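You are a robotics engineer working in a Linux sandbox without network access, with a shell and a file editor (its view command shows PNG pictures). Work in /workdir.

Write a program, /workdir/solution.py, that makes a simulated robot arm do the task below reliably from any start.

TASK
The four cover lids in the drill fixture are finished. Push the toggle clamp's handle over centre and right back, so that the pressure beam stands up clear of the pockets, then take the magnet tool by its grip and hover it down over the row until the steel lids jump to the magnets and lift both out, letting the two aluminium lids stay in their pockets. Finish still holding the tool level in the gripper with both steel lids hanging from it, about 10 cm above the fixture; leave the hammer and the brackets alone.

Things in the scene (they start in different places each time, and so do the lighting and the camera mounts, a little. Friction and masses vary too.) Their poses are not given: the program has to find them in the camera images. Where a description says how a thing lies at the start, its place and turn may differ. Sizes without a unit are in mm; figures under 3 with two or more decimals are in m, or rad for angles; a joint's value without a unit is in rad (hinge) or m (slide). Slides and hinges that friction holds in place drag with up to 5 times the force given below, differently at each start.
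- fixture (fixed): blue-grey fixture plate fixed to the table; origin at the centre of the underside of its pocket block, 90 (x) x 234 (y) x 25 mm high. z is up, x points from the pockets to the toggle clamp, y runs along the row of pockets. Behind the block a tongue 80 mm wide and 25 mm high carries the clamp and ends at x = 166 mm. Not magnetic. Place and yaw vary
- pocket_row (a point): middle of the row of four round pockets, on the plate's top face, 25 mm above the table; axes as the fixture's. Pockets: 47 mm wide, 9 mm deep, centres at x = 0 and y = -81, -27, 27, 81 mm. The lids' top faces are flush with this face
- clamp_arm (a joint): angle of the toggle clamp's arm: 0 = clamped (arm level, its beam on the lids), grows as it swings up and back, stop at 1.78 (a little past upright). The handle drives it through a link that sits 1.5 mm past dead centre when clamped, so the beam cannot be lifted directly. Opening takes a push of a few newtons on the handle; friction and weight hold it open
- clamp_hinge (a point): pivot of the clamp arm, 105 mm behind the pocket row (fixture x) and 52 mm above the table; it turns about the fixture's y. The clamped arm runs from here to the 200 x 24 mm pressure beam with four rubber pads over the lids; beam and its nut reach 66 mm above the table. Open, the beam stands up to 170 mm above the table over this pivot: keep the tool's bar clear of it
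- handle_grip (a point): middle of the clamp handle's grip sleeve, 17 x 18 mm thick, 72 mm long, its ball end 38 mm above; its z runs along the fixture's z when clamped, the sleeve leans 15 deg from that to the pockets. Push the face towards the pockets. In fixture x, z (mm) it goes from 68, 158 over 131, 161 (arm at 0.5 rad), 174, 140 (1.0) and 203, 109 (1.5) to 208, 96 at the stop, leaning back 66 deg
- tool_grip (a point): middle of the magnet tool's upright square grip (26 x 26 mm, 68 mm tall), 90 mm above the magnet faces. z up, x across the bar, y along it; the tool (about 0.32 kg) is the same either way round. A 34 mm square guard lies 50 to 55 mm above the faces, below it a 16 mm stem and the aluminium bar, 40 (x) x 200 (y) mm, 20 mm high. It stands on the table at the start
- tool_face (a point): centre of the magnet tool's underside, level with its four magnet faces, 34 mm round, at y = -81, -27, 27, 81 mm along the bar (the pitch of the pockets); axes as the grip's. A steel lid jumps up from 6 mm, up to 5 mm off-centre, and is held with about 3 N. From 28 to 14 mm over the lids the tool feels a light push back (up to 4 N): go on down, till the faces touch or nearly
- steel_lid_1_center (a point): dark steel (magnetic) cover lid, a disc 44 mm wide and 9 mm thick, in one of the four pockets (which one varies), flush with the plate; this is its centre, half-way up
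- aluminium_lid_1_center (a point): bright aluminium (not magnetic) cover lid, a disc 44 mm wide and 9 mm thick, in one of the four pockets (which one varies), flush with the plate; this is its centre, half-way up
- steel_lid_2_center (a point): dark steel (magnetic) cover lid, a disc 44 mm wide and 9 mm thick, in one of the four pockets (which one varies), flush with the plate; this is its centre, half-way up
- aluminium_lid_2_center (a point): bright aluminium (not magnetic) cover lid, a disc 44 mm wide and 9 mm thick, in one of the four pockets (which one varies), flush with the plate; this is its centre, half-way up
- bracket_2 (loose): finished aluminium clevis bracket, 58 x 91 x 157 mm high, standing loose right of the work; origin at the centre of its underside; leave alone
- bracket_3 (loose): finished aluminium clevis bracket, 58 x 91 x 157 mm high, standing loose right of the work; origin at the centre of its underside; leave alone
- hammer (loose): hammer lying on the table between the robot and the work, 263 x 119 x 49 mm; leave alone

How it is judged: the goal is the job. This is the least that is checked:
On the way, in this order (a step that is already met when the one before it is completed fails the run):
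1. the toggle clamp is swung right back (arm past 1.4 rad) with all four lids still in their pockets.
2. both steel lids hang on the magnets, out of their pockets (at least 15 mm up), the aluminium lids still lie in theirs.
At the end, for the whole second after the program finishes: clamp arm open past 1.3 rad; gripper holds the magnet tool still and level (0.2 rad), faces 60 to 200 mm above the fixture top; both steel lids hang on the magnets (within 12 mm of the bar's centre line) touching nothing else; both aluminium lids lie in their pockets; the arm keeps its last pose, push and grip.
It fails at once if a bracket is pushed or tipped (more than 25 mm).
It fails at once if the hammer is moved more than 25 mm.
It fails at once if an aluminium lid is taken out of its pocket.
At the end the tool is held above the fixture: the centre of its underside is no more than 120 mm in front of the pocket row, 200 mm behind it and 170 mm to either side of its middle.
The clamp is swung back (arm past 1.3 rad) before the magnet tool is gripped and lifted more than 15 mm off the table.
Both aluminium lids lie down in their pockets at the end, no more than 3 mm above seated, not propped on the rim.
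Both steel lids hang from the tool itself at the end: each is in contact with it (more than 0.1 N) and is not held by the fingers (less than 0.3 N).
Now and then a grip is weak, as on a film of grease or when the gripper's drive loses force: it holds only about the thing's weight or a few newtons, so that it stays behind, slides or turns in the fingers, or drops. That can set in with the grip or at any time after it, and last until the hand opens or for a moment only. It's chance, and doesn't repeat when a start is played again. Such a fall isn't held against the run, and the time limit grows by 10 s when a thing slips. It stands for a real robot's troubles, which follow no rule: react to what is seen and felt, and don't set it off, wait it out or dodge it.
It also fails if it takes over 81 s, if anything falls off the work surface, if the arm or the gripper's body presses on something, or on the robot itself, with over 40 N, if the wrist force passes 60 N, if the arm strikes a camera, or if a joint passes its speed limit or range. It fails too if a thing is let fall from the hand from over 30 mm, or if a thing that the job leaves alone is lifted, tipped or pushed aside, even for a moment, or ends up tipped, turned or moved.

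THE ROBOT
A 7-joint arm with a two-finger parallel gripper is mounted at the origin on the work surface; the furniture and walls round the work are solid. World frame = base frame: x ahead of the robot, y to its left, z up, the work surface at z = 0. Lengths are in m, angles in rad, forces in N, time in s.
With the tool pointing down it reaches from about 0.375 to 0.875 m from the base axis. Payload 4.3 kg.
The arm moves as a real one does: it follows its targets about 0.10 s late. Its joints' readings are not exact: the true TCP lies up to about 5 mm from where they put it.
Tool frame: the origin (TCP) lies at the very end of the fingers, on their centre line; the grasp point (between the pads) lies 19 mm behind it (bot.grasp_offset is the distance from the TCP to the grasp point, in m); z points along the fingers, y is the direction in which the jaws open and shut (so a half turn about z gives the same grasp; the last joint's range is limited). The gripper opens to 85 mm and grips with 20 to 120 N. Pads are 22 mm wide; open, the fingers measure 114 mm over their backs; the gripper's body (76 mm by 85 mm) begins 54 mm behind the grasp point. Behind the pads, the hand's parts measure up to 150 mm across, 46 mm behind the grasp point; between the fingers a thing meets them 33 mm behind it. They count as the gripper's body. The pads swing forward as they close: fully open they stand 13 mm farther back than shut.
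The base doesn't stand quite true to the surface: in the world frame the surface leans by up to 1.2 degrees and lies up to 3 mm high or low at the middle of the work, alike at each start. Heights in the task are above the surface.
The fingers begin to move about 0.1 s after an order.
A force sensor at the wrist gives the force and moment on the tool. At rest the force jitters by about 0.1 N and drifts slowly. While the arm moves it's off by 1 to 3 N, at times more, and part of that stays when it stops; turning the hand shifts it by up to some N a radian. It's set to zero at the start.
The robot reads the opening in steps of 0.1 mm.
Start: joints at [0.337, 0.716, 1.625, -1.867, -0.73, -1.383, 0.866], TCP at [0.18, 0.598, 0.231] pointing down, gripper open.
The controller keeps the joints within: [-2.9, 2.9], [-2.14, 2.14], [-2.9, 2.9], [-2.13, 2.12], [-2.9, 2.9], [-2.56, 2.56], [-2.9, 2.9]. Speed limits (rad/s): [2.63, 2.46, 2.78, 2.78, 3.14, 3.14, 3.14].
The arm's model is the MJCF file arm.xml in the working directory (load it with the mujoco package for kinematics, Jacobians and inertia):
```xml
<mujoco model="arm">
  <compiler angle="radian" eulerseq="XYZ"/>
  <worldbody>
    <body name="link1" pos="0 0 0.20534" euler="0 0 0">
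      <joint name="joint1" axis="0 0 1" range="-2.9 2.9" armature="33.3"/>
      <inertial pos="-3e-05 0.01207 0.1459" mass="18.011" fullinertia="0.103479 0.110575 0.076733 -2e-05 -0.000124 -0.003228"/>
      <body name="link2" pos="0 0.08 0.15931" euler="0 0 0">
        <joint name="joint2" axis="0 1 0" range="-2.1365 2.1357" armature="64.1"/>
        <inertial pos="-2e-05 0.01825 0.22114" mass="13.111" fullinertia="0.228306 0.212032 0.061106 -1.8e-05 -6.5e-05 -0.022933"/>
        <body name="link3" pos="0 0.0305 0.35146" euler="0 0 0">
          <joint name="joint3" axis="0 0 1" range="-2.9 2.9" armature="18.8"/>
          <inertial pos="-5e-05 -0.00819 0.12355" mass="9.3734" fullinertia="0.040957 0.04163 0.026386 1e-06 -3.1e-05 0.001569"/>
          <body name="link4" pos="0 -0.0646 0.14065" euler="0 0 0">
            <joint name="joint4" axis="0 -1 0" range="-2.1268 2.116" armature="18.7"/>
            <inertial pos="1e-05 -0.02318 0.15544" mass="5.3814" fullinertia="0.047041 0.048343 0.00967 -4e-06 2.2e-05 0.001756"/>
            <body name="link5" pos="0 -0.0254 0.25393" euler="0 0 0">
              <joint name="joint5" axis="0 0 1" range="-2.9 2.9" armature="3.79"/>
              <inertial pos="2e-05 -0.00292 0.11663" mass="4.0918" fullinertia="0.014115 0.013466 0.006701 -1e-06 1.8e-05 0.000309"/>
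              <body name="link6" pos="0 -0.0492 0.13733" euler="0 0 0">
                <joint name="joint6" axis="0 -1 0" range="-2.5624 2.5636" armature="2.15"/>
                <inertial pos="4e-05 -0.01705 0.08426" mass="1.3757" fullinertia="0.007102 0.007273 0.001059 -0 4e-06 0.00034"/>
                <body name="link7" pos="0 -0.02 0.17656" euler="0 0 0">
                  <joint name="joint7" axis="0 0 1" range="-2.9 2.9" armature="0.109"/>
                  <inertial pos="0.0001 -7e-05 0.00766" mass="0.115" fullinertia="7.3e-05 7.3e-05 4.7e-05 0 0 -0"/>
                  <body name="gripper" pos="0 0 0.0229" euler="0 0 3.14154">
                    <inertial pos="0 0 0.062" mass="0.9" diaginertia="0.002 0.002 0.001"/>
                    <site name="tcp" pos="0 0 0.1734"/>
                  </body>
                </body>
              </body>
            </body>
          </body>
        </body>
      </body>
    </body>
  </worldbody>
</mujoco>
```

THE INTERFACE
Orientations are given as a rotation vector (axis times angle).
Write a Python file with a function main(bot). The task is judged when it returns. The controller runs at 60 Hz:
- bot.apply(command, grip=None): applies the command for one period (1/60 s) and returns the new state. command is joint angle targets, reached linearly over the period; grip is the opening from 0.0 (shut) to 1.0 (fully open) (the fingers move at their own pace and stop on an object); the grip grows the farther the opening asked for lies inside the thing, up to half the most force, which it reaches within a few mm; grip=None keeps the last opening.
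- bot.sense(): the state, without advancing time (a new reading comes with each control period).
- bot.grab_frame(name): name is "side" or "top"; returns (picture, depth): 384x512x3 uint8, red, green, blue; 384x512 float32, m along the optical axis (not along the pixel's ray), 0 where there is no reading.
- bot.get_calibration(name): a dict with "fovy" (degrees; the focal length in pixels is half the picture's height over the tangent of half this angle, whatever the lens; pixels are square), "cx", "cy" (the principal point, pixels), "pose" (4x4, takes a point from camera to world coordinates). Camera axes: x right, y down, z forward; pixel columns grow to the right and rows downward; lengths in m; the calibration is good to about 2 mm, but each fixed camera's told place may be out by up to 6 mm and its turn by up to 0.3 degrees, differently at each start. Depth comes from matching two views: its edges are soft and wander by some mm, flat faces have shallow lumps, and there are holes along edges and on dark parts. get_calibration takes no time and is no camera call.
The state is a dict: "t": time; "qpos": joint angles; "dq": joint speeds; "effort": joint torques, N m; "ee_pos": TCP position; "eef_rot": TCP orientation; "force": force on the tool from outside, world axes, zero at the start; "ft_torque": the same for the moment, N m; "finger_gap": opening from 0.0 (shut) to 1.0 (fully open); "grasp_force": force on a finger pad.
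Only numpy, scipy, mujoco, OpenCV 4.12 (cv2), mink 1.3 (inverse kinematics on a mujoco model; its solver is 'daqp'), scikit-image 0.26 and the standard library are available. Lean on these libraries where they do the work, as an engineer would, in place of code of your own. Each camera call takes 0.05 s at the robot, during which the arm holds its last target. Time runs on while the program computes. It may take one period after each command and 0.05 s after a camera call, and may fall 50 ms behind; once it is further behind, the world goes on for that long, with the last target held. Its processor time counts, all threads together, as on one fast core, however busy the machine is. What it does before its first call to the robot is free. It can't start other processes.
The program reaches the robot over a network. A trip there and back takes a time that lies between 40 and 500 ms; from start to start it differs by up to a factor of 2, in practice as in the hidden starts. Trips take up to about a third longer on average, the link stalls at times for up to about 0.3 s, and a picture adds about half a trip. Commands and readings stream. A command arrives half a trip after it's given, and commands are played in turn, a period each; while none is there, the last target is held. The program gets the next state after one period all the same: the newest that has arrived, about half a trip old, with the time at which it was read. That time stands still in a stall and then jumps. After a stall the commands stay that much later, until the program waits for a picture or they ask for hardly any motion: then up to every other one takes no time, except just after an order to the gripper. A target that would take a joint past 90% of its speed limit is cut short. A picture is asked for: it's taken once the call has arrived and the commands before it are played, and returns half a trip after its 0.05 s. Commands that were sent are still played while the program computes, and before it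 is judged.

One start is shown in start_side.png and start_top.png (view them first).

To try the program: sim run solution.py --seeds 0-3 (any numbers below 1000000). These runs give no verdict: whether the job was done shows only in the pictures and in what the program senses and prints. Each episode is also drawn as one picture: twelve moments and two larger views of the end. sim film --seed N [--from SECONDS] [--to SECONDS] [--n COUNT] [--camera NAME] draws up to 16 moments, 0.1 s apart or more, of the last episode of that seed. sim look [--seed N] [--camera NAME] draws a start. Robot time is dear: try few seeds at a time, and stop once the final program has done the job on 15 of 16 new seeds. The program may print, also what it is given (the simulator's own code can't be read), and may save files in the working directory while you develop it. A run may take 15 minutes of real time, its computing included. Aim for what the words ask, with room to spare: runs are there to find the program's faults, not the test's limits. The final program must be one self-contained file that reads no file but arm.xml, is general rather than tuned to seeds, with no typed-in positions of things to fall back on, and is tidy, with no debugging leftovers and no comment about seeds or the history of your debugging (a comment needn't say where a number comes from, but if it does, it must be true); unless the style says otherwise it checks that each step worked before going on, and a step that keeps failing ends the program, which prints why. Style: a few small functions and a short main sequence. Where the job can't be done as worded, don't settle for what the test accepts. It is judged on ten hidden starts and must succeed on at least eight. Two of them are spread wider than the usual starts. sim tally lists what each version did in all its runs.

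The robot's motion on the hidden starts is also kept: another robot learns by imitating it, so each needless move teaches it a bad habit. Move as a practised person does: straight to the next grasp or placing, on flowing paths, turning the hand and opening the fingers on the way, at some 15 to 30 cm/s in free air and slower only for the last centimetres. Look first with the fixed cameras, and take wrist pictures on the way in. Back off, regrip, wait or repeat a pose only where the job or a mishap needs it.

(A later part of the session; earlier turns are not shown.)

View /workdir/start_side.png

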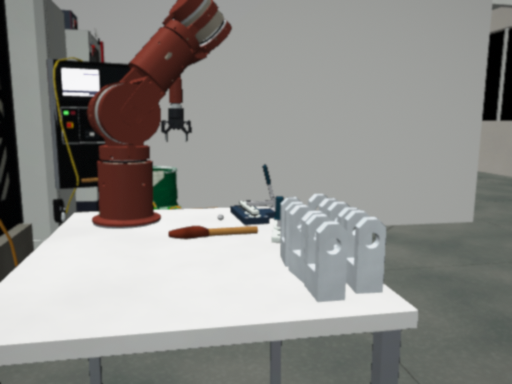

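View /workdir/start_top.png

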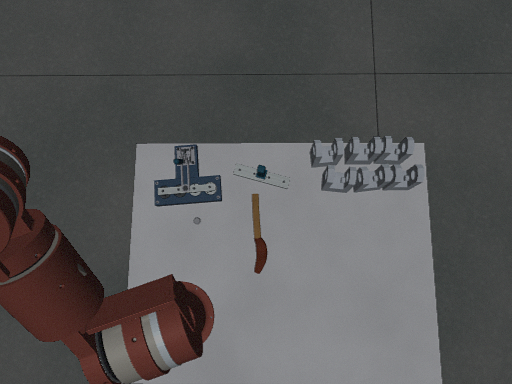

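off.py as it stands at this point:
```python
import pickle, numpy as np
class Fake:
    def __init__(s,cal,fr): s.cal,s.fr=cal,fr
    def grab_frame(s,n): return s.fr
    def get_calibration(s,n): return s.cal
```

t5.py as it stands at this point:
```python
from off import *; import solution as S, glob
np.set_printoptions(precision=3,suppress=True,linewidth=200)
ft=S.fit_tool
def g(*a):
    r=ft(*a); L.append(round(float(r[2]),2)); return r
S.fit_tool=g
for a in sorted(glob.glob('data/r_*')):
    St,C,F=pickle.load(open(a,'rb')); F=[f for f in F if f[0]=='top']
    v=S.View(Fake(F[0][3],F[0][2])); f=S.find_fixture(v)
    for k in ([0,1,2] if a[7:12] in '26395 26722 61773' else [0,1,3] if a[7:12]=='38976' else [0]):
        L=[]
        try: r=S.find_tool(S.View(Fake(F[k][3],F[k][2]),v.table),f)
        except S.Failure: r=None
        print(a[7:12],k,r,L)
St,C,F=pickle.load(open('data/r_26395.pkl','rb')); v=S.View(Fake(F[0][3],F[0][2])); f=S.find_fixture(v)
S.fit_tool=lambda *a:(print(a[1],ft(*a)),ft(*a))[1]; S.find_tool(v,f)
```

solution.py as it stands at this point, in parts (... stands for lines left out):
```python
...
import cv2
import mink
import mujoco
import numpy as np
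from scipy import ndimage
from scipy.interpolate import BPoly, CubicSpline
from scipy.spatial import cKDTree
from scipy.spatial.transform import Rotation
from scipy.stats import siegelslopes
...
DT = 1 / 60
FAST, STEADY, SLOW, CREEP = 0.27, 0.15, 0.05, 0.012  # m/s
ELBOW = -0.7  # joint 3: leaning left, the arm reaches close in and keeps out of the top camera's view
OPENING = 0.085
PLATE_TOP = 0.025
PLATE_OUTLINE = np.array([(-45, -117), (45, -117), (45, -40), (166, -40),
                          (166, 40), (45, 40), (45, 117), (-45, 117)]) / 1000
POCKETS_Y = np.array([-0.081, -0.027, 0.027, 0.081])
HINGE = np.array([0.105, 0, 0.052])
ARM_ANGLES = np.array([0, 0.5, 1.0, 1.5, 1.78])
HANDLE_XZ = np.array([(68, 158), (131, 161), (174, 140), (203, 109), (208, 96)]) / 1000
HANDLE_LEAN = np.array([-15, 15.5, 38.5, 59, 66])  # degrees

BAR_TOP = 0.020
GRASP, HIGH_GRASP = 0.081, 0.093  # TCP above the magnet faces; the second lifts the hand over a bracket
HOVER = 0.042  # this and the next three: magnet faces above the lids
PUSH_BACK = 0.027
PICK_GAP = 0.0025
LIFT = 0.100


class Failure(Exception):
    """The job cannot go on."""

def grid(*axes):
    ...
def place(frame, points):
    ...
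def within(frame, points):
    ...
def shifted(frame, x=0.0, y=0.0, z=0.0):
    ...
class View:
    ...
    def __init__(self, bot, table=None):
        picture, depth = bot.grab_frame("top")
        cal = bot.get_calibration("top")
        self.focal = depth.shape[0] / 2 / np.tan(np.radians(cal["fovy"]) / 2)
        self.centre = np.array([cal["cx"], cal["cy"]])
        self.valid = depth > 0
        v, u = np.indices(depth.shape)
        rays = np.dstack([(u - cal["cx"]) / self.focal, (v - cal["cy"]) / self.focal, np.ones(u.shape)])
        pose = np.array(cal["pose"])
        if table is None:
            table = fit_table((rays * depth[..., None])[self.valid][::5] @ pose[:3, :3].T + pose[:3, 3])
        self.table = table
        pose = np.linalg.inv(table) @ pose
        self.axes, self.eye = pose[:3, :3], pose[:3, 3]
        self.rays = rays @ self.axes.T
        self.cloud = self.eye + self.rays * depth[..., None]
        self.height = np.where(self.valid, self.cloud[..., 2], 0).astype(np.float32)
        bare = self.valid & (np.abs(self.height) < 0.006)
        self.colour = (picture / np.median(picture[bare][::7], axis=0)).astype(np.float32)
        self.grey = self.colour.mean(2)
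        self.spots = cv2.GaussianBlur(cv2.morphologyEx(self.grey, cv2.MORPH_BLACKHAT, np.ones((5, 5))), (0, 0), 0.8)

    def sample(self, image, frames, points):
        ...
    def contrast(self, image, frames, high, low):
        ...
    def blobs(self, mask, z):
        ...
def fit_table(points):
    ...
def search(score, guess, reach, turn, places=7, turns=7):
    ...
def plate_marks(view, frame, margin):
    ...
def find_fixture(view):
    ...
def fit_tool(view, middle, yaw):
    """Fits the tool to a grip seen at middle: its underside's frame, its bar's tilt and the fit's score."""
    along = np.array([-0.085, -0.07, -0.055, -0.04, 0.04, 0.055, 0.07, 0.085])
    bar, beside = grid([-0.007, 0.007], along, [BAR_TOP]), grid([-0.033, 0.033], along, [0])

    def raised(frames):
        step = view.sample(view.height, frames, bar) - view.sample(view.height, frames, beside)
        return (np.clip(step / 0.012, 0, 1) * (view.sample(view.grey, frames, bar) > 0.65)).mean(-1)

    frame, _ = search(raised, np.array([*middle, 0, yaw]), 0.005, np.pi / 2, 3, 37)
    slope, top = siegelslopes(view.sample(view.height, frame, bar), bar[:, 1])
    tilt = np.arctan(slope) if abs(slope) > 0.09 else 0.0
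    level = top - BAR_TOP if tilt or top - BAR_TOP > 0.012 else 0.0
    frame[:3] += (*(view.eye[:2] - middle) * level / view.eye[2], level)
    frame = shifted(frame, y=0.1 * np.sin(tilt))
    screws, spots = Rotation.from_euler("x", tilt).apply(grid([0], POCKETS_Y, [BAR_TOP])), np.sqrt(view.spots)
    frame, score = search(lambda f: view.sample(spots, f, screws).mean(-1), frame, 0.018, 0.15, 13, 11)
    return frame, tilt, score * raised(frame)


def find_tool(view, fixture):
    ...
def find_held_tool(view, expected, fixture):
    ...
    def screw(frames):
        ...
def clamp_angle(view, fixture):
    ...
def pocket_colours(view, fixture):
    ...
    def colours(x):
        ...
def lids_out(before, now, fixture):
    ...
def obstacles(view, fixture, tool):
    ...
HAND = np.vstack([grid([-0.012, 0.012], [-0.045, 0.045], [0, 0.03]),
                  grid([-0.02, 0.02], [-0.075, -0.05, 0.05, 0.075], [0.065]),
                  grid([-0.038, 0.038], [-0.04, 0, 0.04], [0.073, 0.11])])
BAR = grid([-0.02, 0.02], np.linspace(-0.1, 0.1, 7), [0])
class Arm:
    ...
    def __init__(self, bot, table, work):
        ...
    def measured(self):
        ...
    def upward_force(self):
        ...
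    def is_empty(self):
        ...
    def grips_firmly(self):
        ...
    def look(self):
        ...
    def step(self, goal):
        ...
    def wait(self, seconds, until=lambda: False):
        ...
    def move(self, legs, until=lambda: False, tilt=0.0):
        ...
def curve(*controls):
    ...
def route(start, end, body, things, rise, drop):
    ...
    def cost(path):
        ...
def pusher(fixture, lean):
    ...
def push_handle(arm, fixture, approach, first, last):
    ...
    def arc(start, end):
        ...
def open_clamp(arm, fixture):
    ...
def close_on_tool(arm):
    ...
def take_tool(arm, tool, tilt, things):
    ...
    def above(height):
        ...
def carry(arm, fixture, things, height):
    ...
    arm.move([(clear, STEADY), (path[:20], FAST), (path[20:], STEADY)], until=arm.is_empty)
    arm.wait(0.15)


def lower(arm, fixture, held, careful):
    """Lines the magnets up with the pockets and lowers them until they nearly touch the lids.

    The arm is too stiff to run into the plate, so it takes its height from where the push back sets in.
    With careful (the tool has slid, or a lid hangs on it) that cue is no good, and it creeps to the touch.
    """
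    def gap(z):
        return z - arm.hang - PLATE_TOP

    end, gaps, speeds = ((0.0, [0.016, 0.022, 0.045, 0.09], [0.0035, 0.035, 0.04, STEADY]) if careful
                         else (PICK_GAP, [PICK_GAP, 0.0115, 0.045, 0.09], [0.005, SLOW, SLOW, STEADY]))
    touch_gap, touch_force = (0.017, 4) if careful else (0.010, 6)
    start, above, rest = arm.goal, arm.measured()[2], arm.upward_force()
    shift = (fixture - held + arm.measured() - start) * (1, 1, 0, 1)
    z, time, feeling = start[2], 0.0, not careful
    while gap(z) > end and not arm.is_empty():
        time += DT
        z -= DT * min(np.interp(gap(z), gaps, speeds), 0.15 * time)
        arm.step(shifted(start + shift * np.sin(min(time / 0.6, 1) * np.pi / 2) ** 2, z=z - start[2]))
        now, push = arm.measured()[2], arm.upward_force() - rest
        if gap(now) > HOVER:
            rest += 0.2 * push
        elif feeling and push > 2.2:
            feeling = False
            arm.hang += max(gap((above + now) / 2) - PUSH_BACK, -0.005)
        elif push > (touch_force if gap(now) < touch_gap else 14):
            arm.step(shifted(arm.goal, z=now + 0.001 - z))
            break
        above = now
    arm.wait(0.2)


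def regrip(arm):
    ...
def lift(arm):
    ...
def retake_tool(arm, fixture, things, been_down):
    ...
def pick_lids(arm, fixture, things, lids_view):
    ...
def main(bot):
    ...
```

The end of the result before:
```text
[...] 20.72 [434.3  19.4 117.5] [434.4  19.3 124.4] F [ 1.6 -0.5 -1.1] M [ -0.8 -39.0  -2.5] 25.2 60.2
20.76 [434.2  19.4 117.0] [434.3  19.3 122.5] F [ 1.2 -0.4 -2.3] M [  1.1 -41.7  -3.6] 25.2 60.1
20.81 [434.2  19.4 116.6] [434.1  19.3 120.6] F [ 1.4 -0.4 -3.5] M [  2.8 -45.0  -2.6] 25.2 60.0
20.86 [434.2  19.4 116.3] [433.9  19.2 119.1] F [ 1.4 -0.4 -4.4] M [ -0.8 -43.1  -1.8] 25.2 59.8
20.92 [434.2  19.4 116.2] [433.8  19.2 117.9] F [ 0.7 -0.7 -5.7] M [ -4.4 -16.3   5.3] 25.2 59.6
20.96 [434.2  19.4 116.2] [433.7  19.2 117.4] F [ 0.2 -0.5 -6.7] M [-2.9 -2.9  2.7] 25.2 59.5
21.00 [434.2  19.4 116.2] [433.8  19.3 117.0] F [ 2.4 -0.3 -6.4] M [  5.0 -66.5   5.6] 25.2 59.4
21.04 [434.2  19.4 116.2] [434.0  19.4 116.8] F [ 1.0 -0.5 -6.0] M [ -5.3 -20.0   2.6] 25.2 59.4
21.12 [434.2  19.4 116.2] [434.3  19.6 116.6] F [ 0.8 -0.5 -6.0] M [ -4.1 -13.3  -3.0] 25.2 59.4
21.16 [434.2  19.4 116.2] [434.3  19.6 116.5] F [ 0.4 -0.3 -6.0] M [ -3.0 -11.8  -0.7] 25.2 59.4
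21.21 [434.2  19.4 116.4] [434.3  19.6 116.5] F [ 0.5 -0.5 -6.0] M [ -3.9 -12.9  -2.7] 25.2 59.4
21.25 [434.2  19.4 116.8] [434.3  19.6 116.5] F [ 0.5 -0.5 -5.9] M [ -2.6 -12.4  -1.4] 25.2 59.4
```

```bash
cd /workdir; cat > t7.py <<'E'
import pickle,glob,numpy as np,cv2
ims=[]
for a in sorted(glob.glob('data/r_*')):
    S,C,F=pickle.load(open(a,'rb'))
    if len(F)<4: continue
    seg=S[F[-2][1] if a[7:12] in('14730','61773','15457') else F[2][1]:]
    z=np.array([s['ee_pos'][2] for s in seg[:150]])*1000; f=np.array([s['force'][2] for s in seg[:150]]); f-=f[:8].mean()
    k=np.argmin(z); 
    if not (f[:k]>2.2).any(): continue
    i=np.argmax(f>2.2); z0=z[i]
    im=np.full((200,360,3),255,np.uint8); X=lambda z:int((z0+8-z)*9); Y=lambda f:int(140-f*15)
    for g in range(0,35,5): cv2.line(im,(X(z0-g),0),(X(z0-g),200),(220,220,220))
    for g in (0,-1): cv2.line(im,(0,Y(g)),(360,Y(g)),(200,200,255))
    cv2.polylines(im,[np.array([(X(p),Y(q)) for p,q in zip(z[:k+1],f[:k+1])])],False,(0,0,0))
    cv2.putText(im,a[7:12]+' end %.1f'%f[k-3:k+3].mean(),(5,15),0,.5,(255,0,0)); ims.append(im)
while len(ims)%5: ims.append(im*0)
cv2.imwrite('a.png',np.vstack([np.hstack(ims[i:i+5]) for i in range(0,len(ims),5)]))
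E
python t7.py
```

View /workdir/a.png

```text
/workdir/t7.py:7: RuntimeWarning: Mean of empty slice.
  z=np.array([s['ee_pos'][2] for s in seg[:150]])*1000; f=np.array([s['force'][2] for s in seg[:150]]); f-=f[:8].mean()
numpy/_core/_methods.py:144: RuntimeWarning: invalid value encountered in scalar divide
  ret = ret.dtype.type(ret / rcount)
Traceback (most recent call last):
  File "/workdir/t7.py", line 8, in <module>
    k=np.argmin(z);
ValueError: attempt to get argmin of an empty sequence
```

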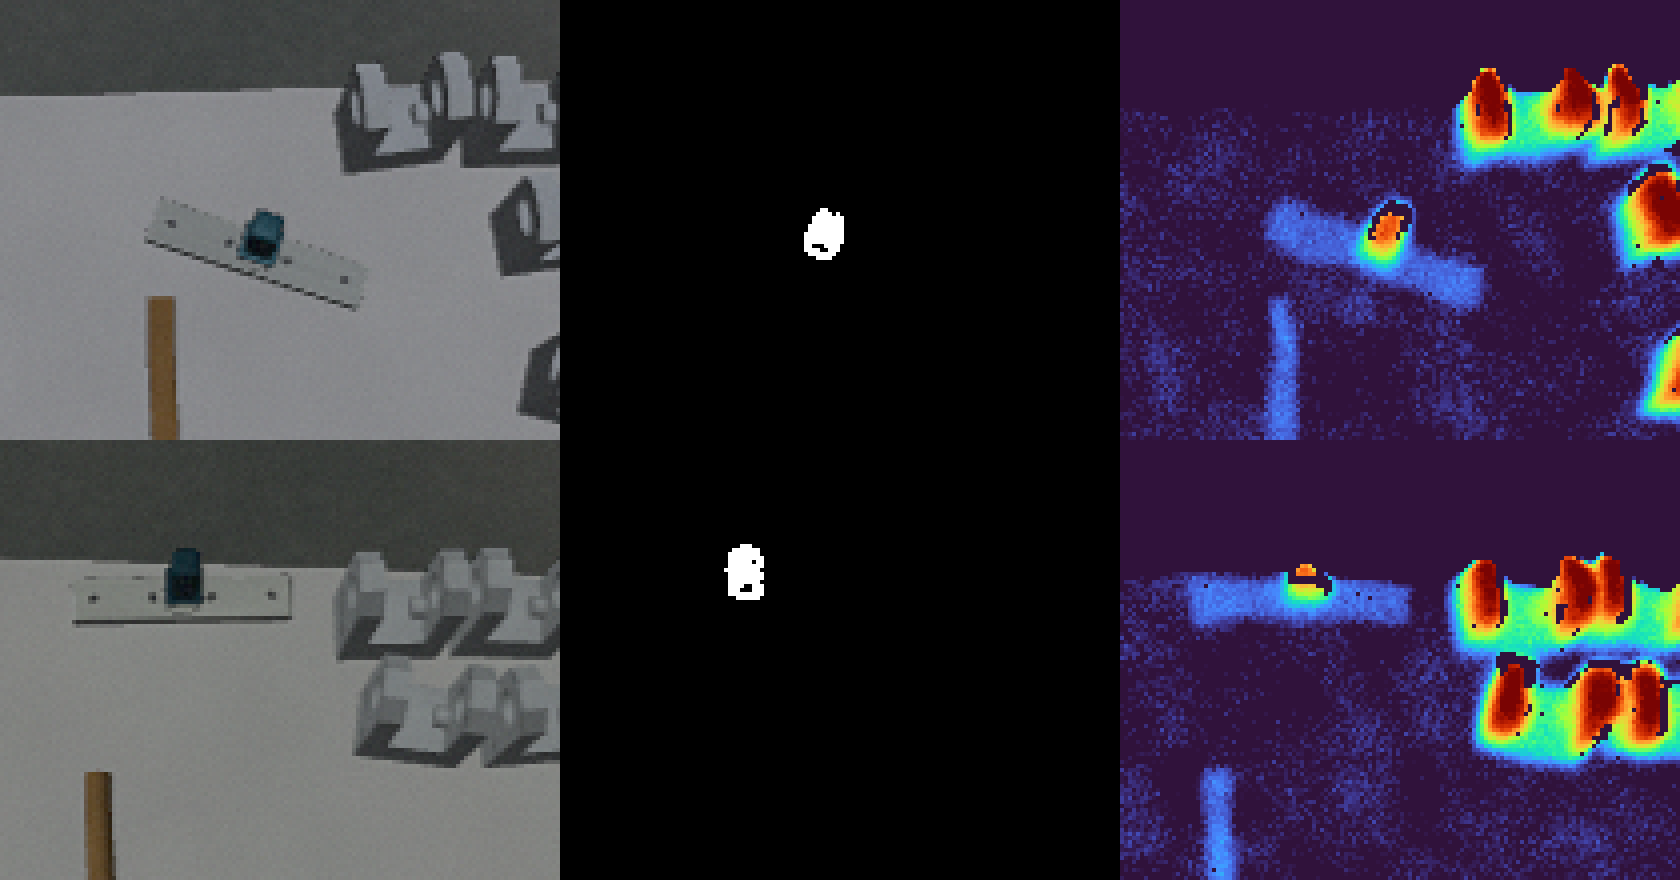

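```bash
cd /workdir; sed -i "s/    S,C,F=pickle.load(open(a,'rb'))/&; F=[f for f in F if f[0]=='top']/" t7.py; python t7.py
```

View /workdir/a.png

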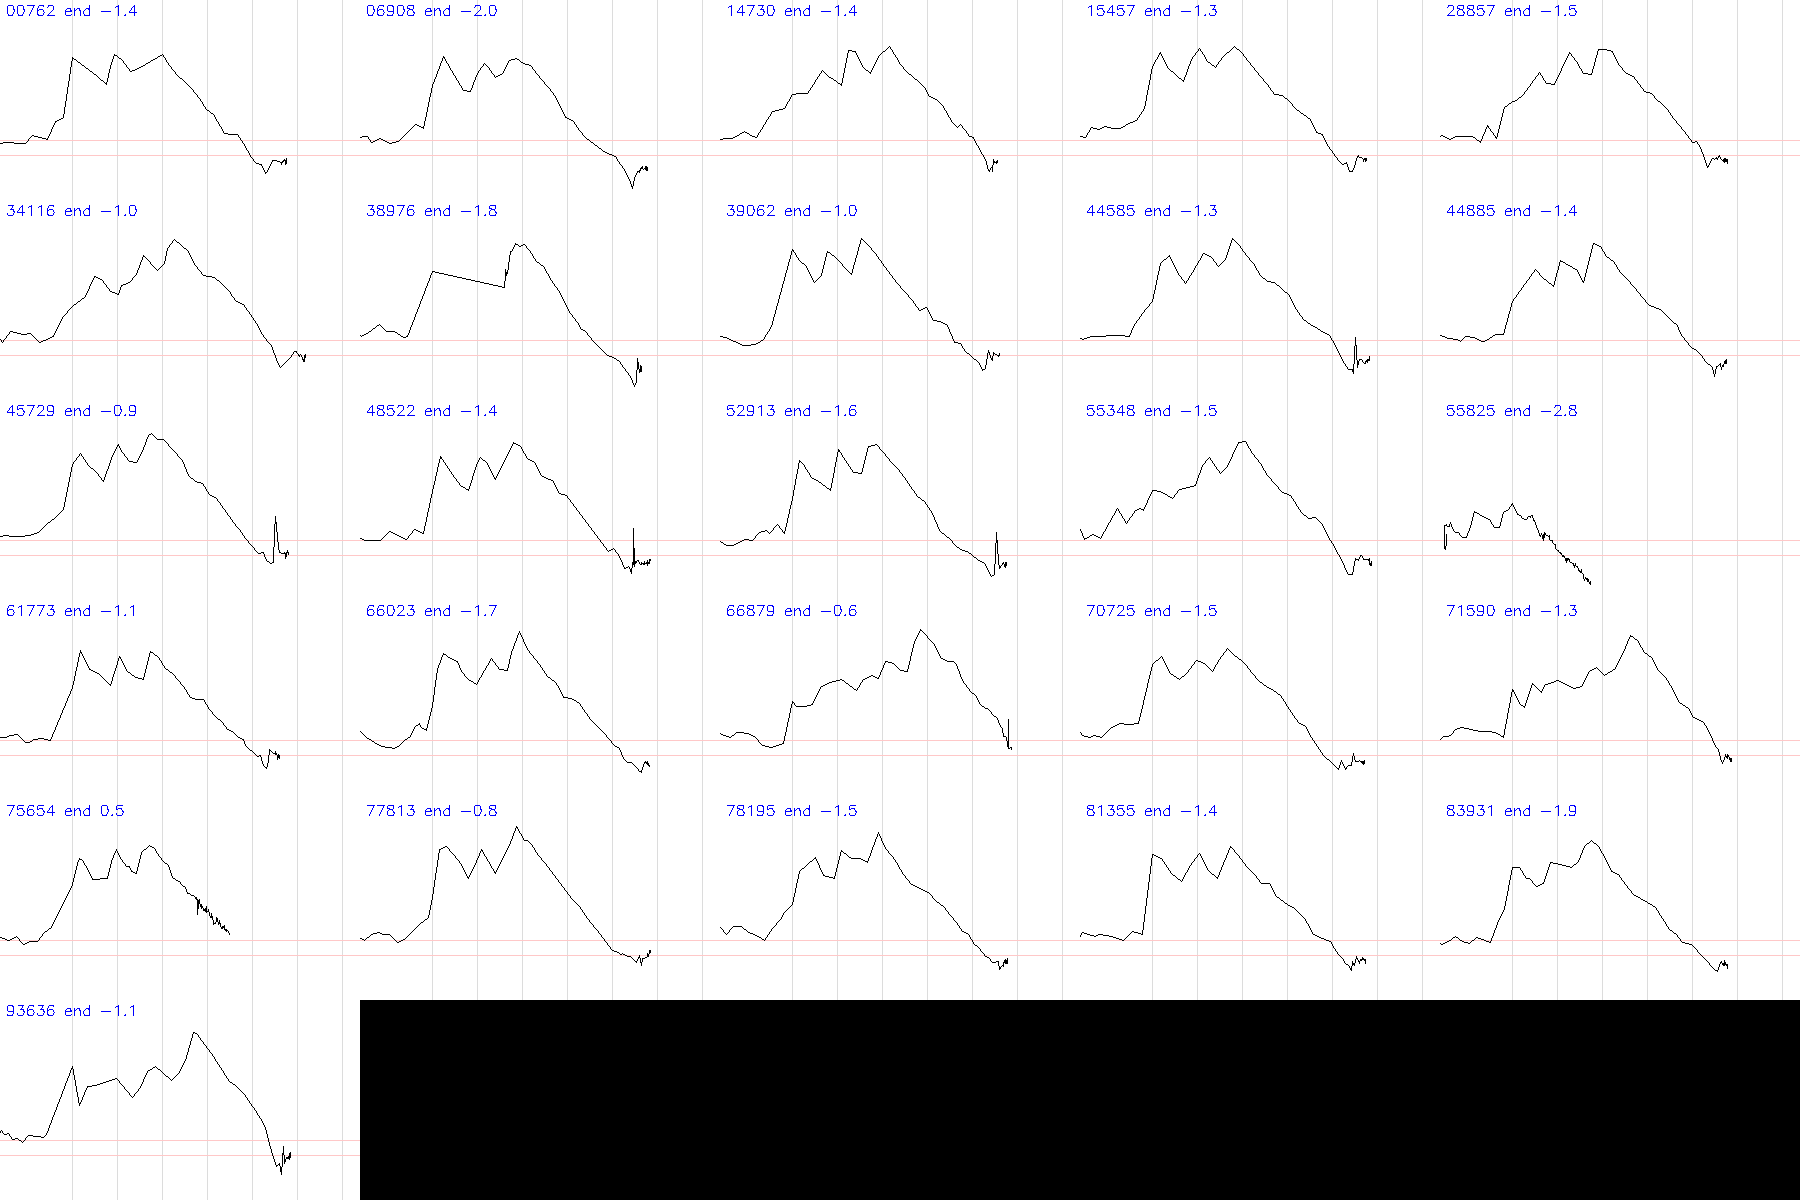

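```bash
cd /workdir; python - <<'E'
s=open('solution.py').read()
s=s.replace('''HOVER = 0.042  # this and the next three: magnet faces above the lids
PUSH_BACK = 0.027
''','''HOVER = 0.042  # from here on: heights of the magnet faces above the lids
PUSH_BACK_SETS_IN, PUSH_BACK_FADES = 0.027, 0.008
''')
s=s.replace("so it takes its height from where the push back sets in.","so it takes its height from the magnets' push back.")
s=s.replace("(0.010, 6)","(0.007, 6)")
s=s.replace("z, time, feeling = start[2], 0.0, not careful","z, time, awaiting, leeway = start[2], 0.0, not careful, 0.0")
s=s.replace('''        elif feeling and push > 2.2:
            feeling = False
            arm.hang += max(gap((above + now) / 2) - PUSH_BACK, -0.005)
''','''        elif awaiting and push > 2.2:
            awaiting, leeway = False, 0.004
            arm.hang += max(gap((above + now) / 2) - PUSH_BACK_SETS_IN, -0.005)
''')
s=s.replace('''            break
        above = now
''','''            break
        else:  # off-centre, the push back sets in early: while it lasts, there is still some way to go
            extra = np.clip(PUSH_BACK_FADES - gap(now), 0, leeway)
            arm.hang -= extra
            leeway = leeway - extra if push > 0.5 else 0.0
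        above = now
''')
s=s.replace('''        self.spots = cv2.GaussianBlur(cv2.morphologyEx(self.grey, cv2.MORPH_BLACKHAT, np.ones((5, 5))), (0, 0), 0.8)
''','''        lines = (np.ones((1, 5)), np.ones((5, 1)), np.eye(5), np.eye(5)[::-1])
        dips = [cv2.morphologyEx(self.grey, cv2.MORPH_BLACKHAT, line.astype(np.uint8)) for line in lines]
        self.spots = cv2.GaussianBlur(np.min(dips, axis=0), (0, 0), 0.8)  # dark dots, but not dark lines
''')
s=s.replace('''    frame, score = search(lambda f: view.sample(spots, f, screws).mean(-1), frame, 0.018, 0.15, 13, 11)
    return frame, tilt, score * raised(frame)
''','''    frame, _ = search(lambda f: view.sample(spots, f, screws).mean(-1) * raised(f), frame, 0.018, 0.2, 13, 13)
    frame, score = search(lambda f: view.sample(spots, f, screws).mean(-1), frame, 0.003, 0.03)
    return frame, tilt, score * raised(frame)
''')
open('solution.py','w').write(s)
E
sed -i '$d' t5.py; sed -i '$d' t5.py; sed -i "s/\[0,1,2\] if a\[7:12\] in '26395 26722 61773' else \[0,1,3\] if a\[7:12\]=='38976' else \[0\]/[0,1,2] if a[7:12] in '26395 26722 61773 15457' else [0,1,3] if a[7:12]=='38976' else [0,1][:len(F)]/" t5.py; python t5.py | cut -c1-120
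cat > t8.py <<'E'
from off import *; import solution as S, glob, time
# stability of the tool fit against a displaced first guess
rng=np.random.default_rng(0); bad=n=0
for a in sorted(glob.glob('data/r_*')):
    St,C,F=pickle.load(open(a,'rb')); v=S.View(Fake(F[0][3],F[0][2])); f=S.find_fixture(v); t,_=S.find_tool(v,f)
    for k in range(10):
        r=S.fit_tool(v,t[:2]+rng.uniform(-.012,.012,2),f[3]); e=r[0]-t; n+=1
        if abs(e[:3]).max()>.0025 or abs(e[3])>.025 or r[1] or r[2]<.3: bad+=1; print(a,e.round(4),r[1:])
    if len(F)>3 and a[7:12] not in '26395 26722 61773 15457 39718':
        v2=S.View(Fake(F[2][3],F[2][2]),v.table); h,s=S.find_held_tool(v2,S.shifted(f,z=.067),f); print('   held',((h-f)*1000).round(1),v2.sample(v2.spots,h,[(0,-.081,.02),(0,.081,.02)]).round(2))
print(bad,n)
E
python t8.py
```

```text
00483 0 (array([ 0.565, -0.33 ,  0.   ,  0.051]), 0.0) [0.53]
00762 0 (array([ 0.478, -0.319,  0.   ,  0.235]), 0.0) [0.47]
00762 1 (array([ 0.478, -0.319,  0.   ,  0.236]), 0.0) [0.47]
06908 0 (array([ 0.549, -0.403,  0.   ,  0.211]), 0.0) [0.39]
06908 1 (array([ 0.549, -0.403,  0.   ,  0.211]), 0.0) [0.37, 0.04]
14730 0 (array([ 0.512, -0.294,  0.   , -0.485]), 0.0) [0.48]
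14730 1 (array([ 0.512, -0.294,  0.   , -0.484]), 0.0) [0.06, 0.48]
15457 0 (array([ 0.434, -0.443,  0.   ,  0.151]), 0.0) [0.43]
15457 1 (array([ 0.434, -0.443,  0.   ,  0.148]), 0.0) [0.45, 0.05]
15457 2 (array([ 0.434, -0.443,  0.   ,  0.158]), 0.0) [0.44]
26395 0 (array([ 0.451, -0.438,  0.   ,  0.421]), 0.0) [0.43, 0.43]
26395 1 (array([ 0.451, -0.438,  0.   ,  0.421]), 0.0) [0.45, 0.08]
26395 2 (array([ 0.442, -0.275,  0.011,  0.243]), np.float64(0.17644162548834094)) [0.43, 0.43]
26722 0 (array([ 0.433, -0.286,  0.   ,  0.391]), 0.0) [0.54]
26722 1 (array([ 0.433, -0.286,  0.   ,  0.389]), 0.0) [0.53, 0.05]
26722 2 (array([ 0.426, -0.1  ,  0.016,  0.386]), np.float64(0.22253685728583378)) [0.03, 0.46]
28857 0 (array([ 0.538, -0.288,  0.   , -0.312]), 0.0) [0.47]
28857 1 (array([ 0.539, -0.288,  0.   , -0.312]), 0.0) [0.47, 0.07]
34116 0 (array([ 0.526, -0.305,  0.   ,  0.349]), 0.0) [0.43]
34116 1 (array([ 0.526, -0.305,  0.   ,  0.351]), 0.0) [0.44, 0.12]
38976 0 (array([ 0.433, -0.434,  0.   , -0.172]), 0.0) [0.46]
38976 1 (array([ 0.433, -0.434,  0.   , -0.175]), 0.0) [0.48, 0.05]
38976 3 (array([ 0.422, -0.061,  0.025, -0.063]), 0.0) [0.03, 0.32, 0.07]
39062 0 (array([ 0.44 , -0.345,  0.   , -0.252]), 0.0) [0.44]
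39062 1 (array([ 0.44 , -0.345,  0.   , -0.252]), 0.0) [0.48, 0.05]
39718 0 (array([ 0.46 , -0.424,  0.   , -0.363]), 0.0) [0.57]
39718 1 (array([ 0.461, -0.424,  0.   , -0.364]), 0.0) [0.56]
44585 0 (array([ 0.504, -0.358,  0.   , -0.189]), 0.0) [0.58]
44585 1 (array([ 0.504, -0.358,  0.   , -0.189]), 0.0) [0.57]
44885 0 (array([ 0.532, -0.402,  0.   , -0.102]), 0.0) [0.47]
44885 1 (array([ 0.532, -0.402,  0.   , -0.104]), 0.0) [0.48, 0.03]
45729 0 (array([ 0.502, -0.382,  0.   ,  0.421]), 0.0) [0.4]
45729 1 (array([ 0.502, -0.382,  0.   ,  0.42 ]), 0.0) [0.34, 0.12, 0.05]
48522 0 (array([ 0.406, -0.406,  0.   ,  0.363]), 0.0) [0.49]
48522 1 (array([ 0.406, -0.406,  0.   ,  0.363]), 0.0) [0.49, 0.08]
52913 0 (array([ 0.473, -0.323,  0.   ,  0.044]), 0.0) [0.47]
52913 1 (array([ 0.473, -0.323,  0.   ,  0.044]), 0.0) [0.46, 0.01]
55348 0 (array([ 0.493, -0.366,  0.   ,  0.292]), 0.0) [0.47]
55348 1 (array([ 0.492, -0.366,  0.   ,  0.289]), 0.0) [0.45, 0.04]
55825 0 (array([ 0.371, -0.377,  0.   , -0.563]), 0.0) [0.54]
55825 1 (array([ 0.371, -0.378,  0.   , -0.563]), 0.0) [0.49, 0.06]
61773 0 (array([ 0.404, -0.379,  0.   , -0.445]), 0.0) [0.52]
61773 1 (array([ 0.404, -0.379,  0.   , -0.442]), 0.0) [0.51]
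61773 2 (array([ 0.404, -0.38 ,  0.   , -0.441]), 0.0) [0.48, 0.03]
63009 0 (array([ 0.459, -0.375,  0.   , -0.354]), 0.0) [0.46]
66023 0 (array([ 0.43 , -0.463,  0.   , -0.439]), 0.0) [0.54]
66023 1 (array([ 0.429, -0.463,  0.   , -0.439]), 0.0) [0.53, 0.05]
66879 0 (array([ 0.515, -0.317,  0.   ,  0.16 ]), 0.0) [0.43]
66879 1 (array([ 0.515, -0.316,  0.   ,  0.16 ]), 0.0) [0.42, 0.09]
70725 0 (array([ 0.356, -0.446,  0.   ,  0.192]), 0.0) [0.4]
70725 1 (array([ 0.356, -0.445,  0.   ,  0.19 ]), 0.0) [0.42, 0.03]
71590 0 (array([ 0.475, -0.455,  0.   , -0.08 ]), 0.0) [0.5]
71590 1 (array([ 0.475, -0.455,  0.   , -0.081]), 0.0) [0.49, 0.07]
75654 0 (array([ 0.484, -0.38 ,  0.   , -0.293]), 0.0) [0.49]
75654 1 (array([ 0.484, -0.38 ,  0.   , -0.293]), 0.0) [0.48, 0.03]
77813 0 (array([ 0.392, -0.431,  0.   , -0.033]), 0.0) [0.49]
77813 1 (array([ 0.392, -0.431,  0.   , -0.034]), 0.0) [0.49, 0.08]
78195 0 (array([ 0.437, -0.362,  0.   , -0.532]), 0.0) [0.51]
78195 1 (array([ 0.437, -0.362,  0.   , -0.532]), 0.0) [0.52, 0.08]
81355 0 (array([ 0.536, -0.348,  0.   ,  0.007]), 0.0) [0.46]
81355 1 (array([ 0.536, -0.349,  0.   ,  0.005]), 0.0) [0.48, 0.08]
83931 0 (array([ 0.569, -0.335,  0.   ,  0.022]), 0.0) [0.46]
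83931 1 (array([ 0.569, -0.335,  0.   ,  0.019]), 0.0) [0.49, 0.11]
93636 0 (array([ 0.408, -0.442,  0.   ,  0.021]), 0.0) [0.45]
93636 1 (array([ 0.408, -0.442,  0.   ,  0.021]), 0.0) [0.46, 0.1]
   held [-0.9  4.1 67.   0. ] [0.29 0.01]
   held [ 0.9  1.5 67.  17.9] [0.28 0.29]
   held [ 1.5  2.6 67.   9.5] [0.33 0.32]
   held [ 2.8  3.  67.  11.4] [0.3  0.27]
   held [ 0.2  1.4 67.  17.9] [0.33 0.33]
   held [ 3.6  0.4 67.   0. ] [0.32 0.02]
   held [ 3.2  1.7 67.   7. ] [0.31 0.16]
   held [ 2.9  0.  67.   0. ] [0.46 0.  ]
   held [ 2.3  5.3 67.  11.8] [0.24 0.14]
   held [ 0.6  5.3 67.  18.8] [0.32 0.35]
   held [ 3.8  6.1 67.  13.4] [0.39 0.38]
   held [ 3.5 -2.9 67.  19.9] [0.3  0.12]
   held [ 1.4  1.6 67.  14.7] [0.33 0.3 ]
   held [-1.1  1.8 51.2 15.4] [0.37 0.36]
   held [ 4.   6.  67.  12.2] [0.34 0.24]
   held [ 3.1  9.5 67.   0. ] [0.27 0.03]
   held [ 3.  -5.5 67.   0. ] [0.31 0.04]
   held [ 5.4  3.8 67.   0. ] [0.36 0.05]
   held [ 0.5 -1.6 67.  14.3] [0.29 0.27]
   held [ 1.2  8.8 67.  21.3] [0.35 0.31]
   held [ 1.6  6.6 67.  23.3] [0.34 0.13]
   held [-0.3  3.3 67.  13.1] [0.29 0.31]
   held [-1.9 -0.4 67.   0. ] [0.33 0.05]
   held [ 1.6 -2.7 67.  16. ] [0.34 0.34]
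0 310
```

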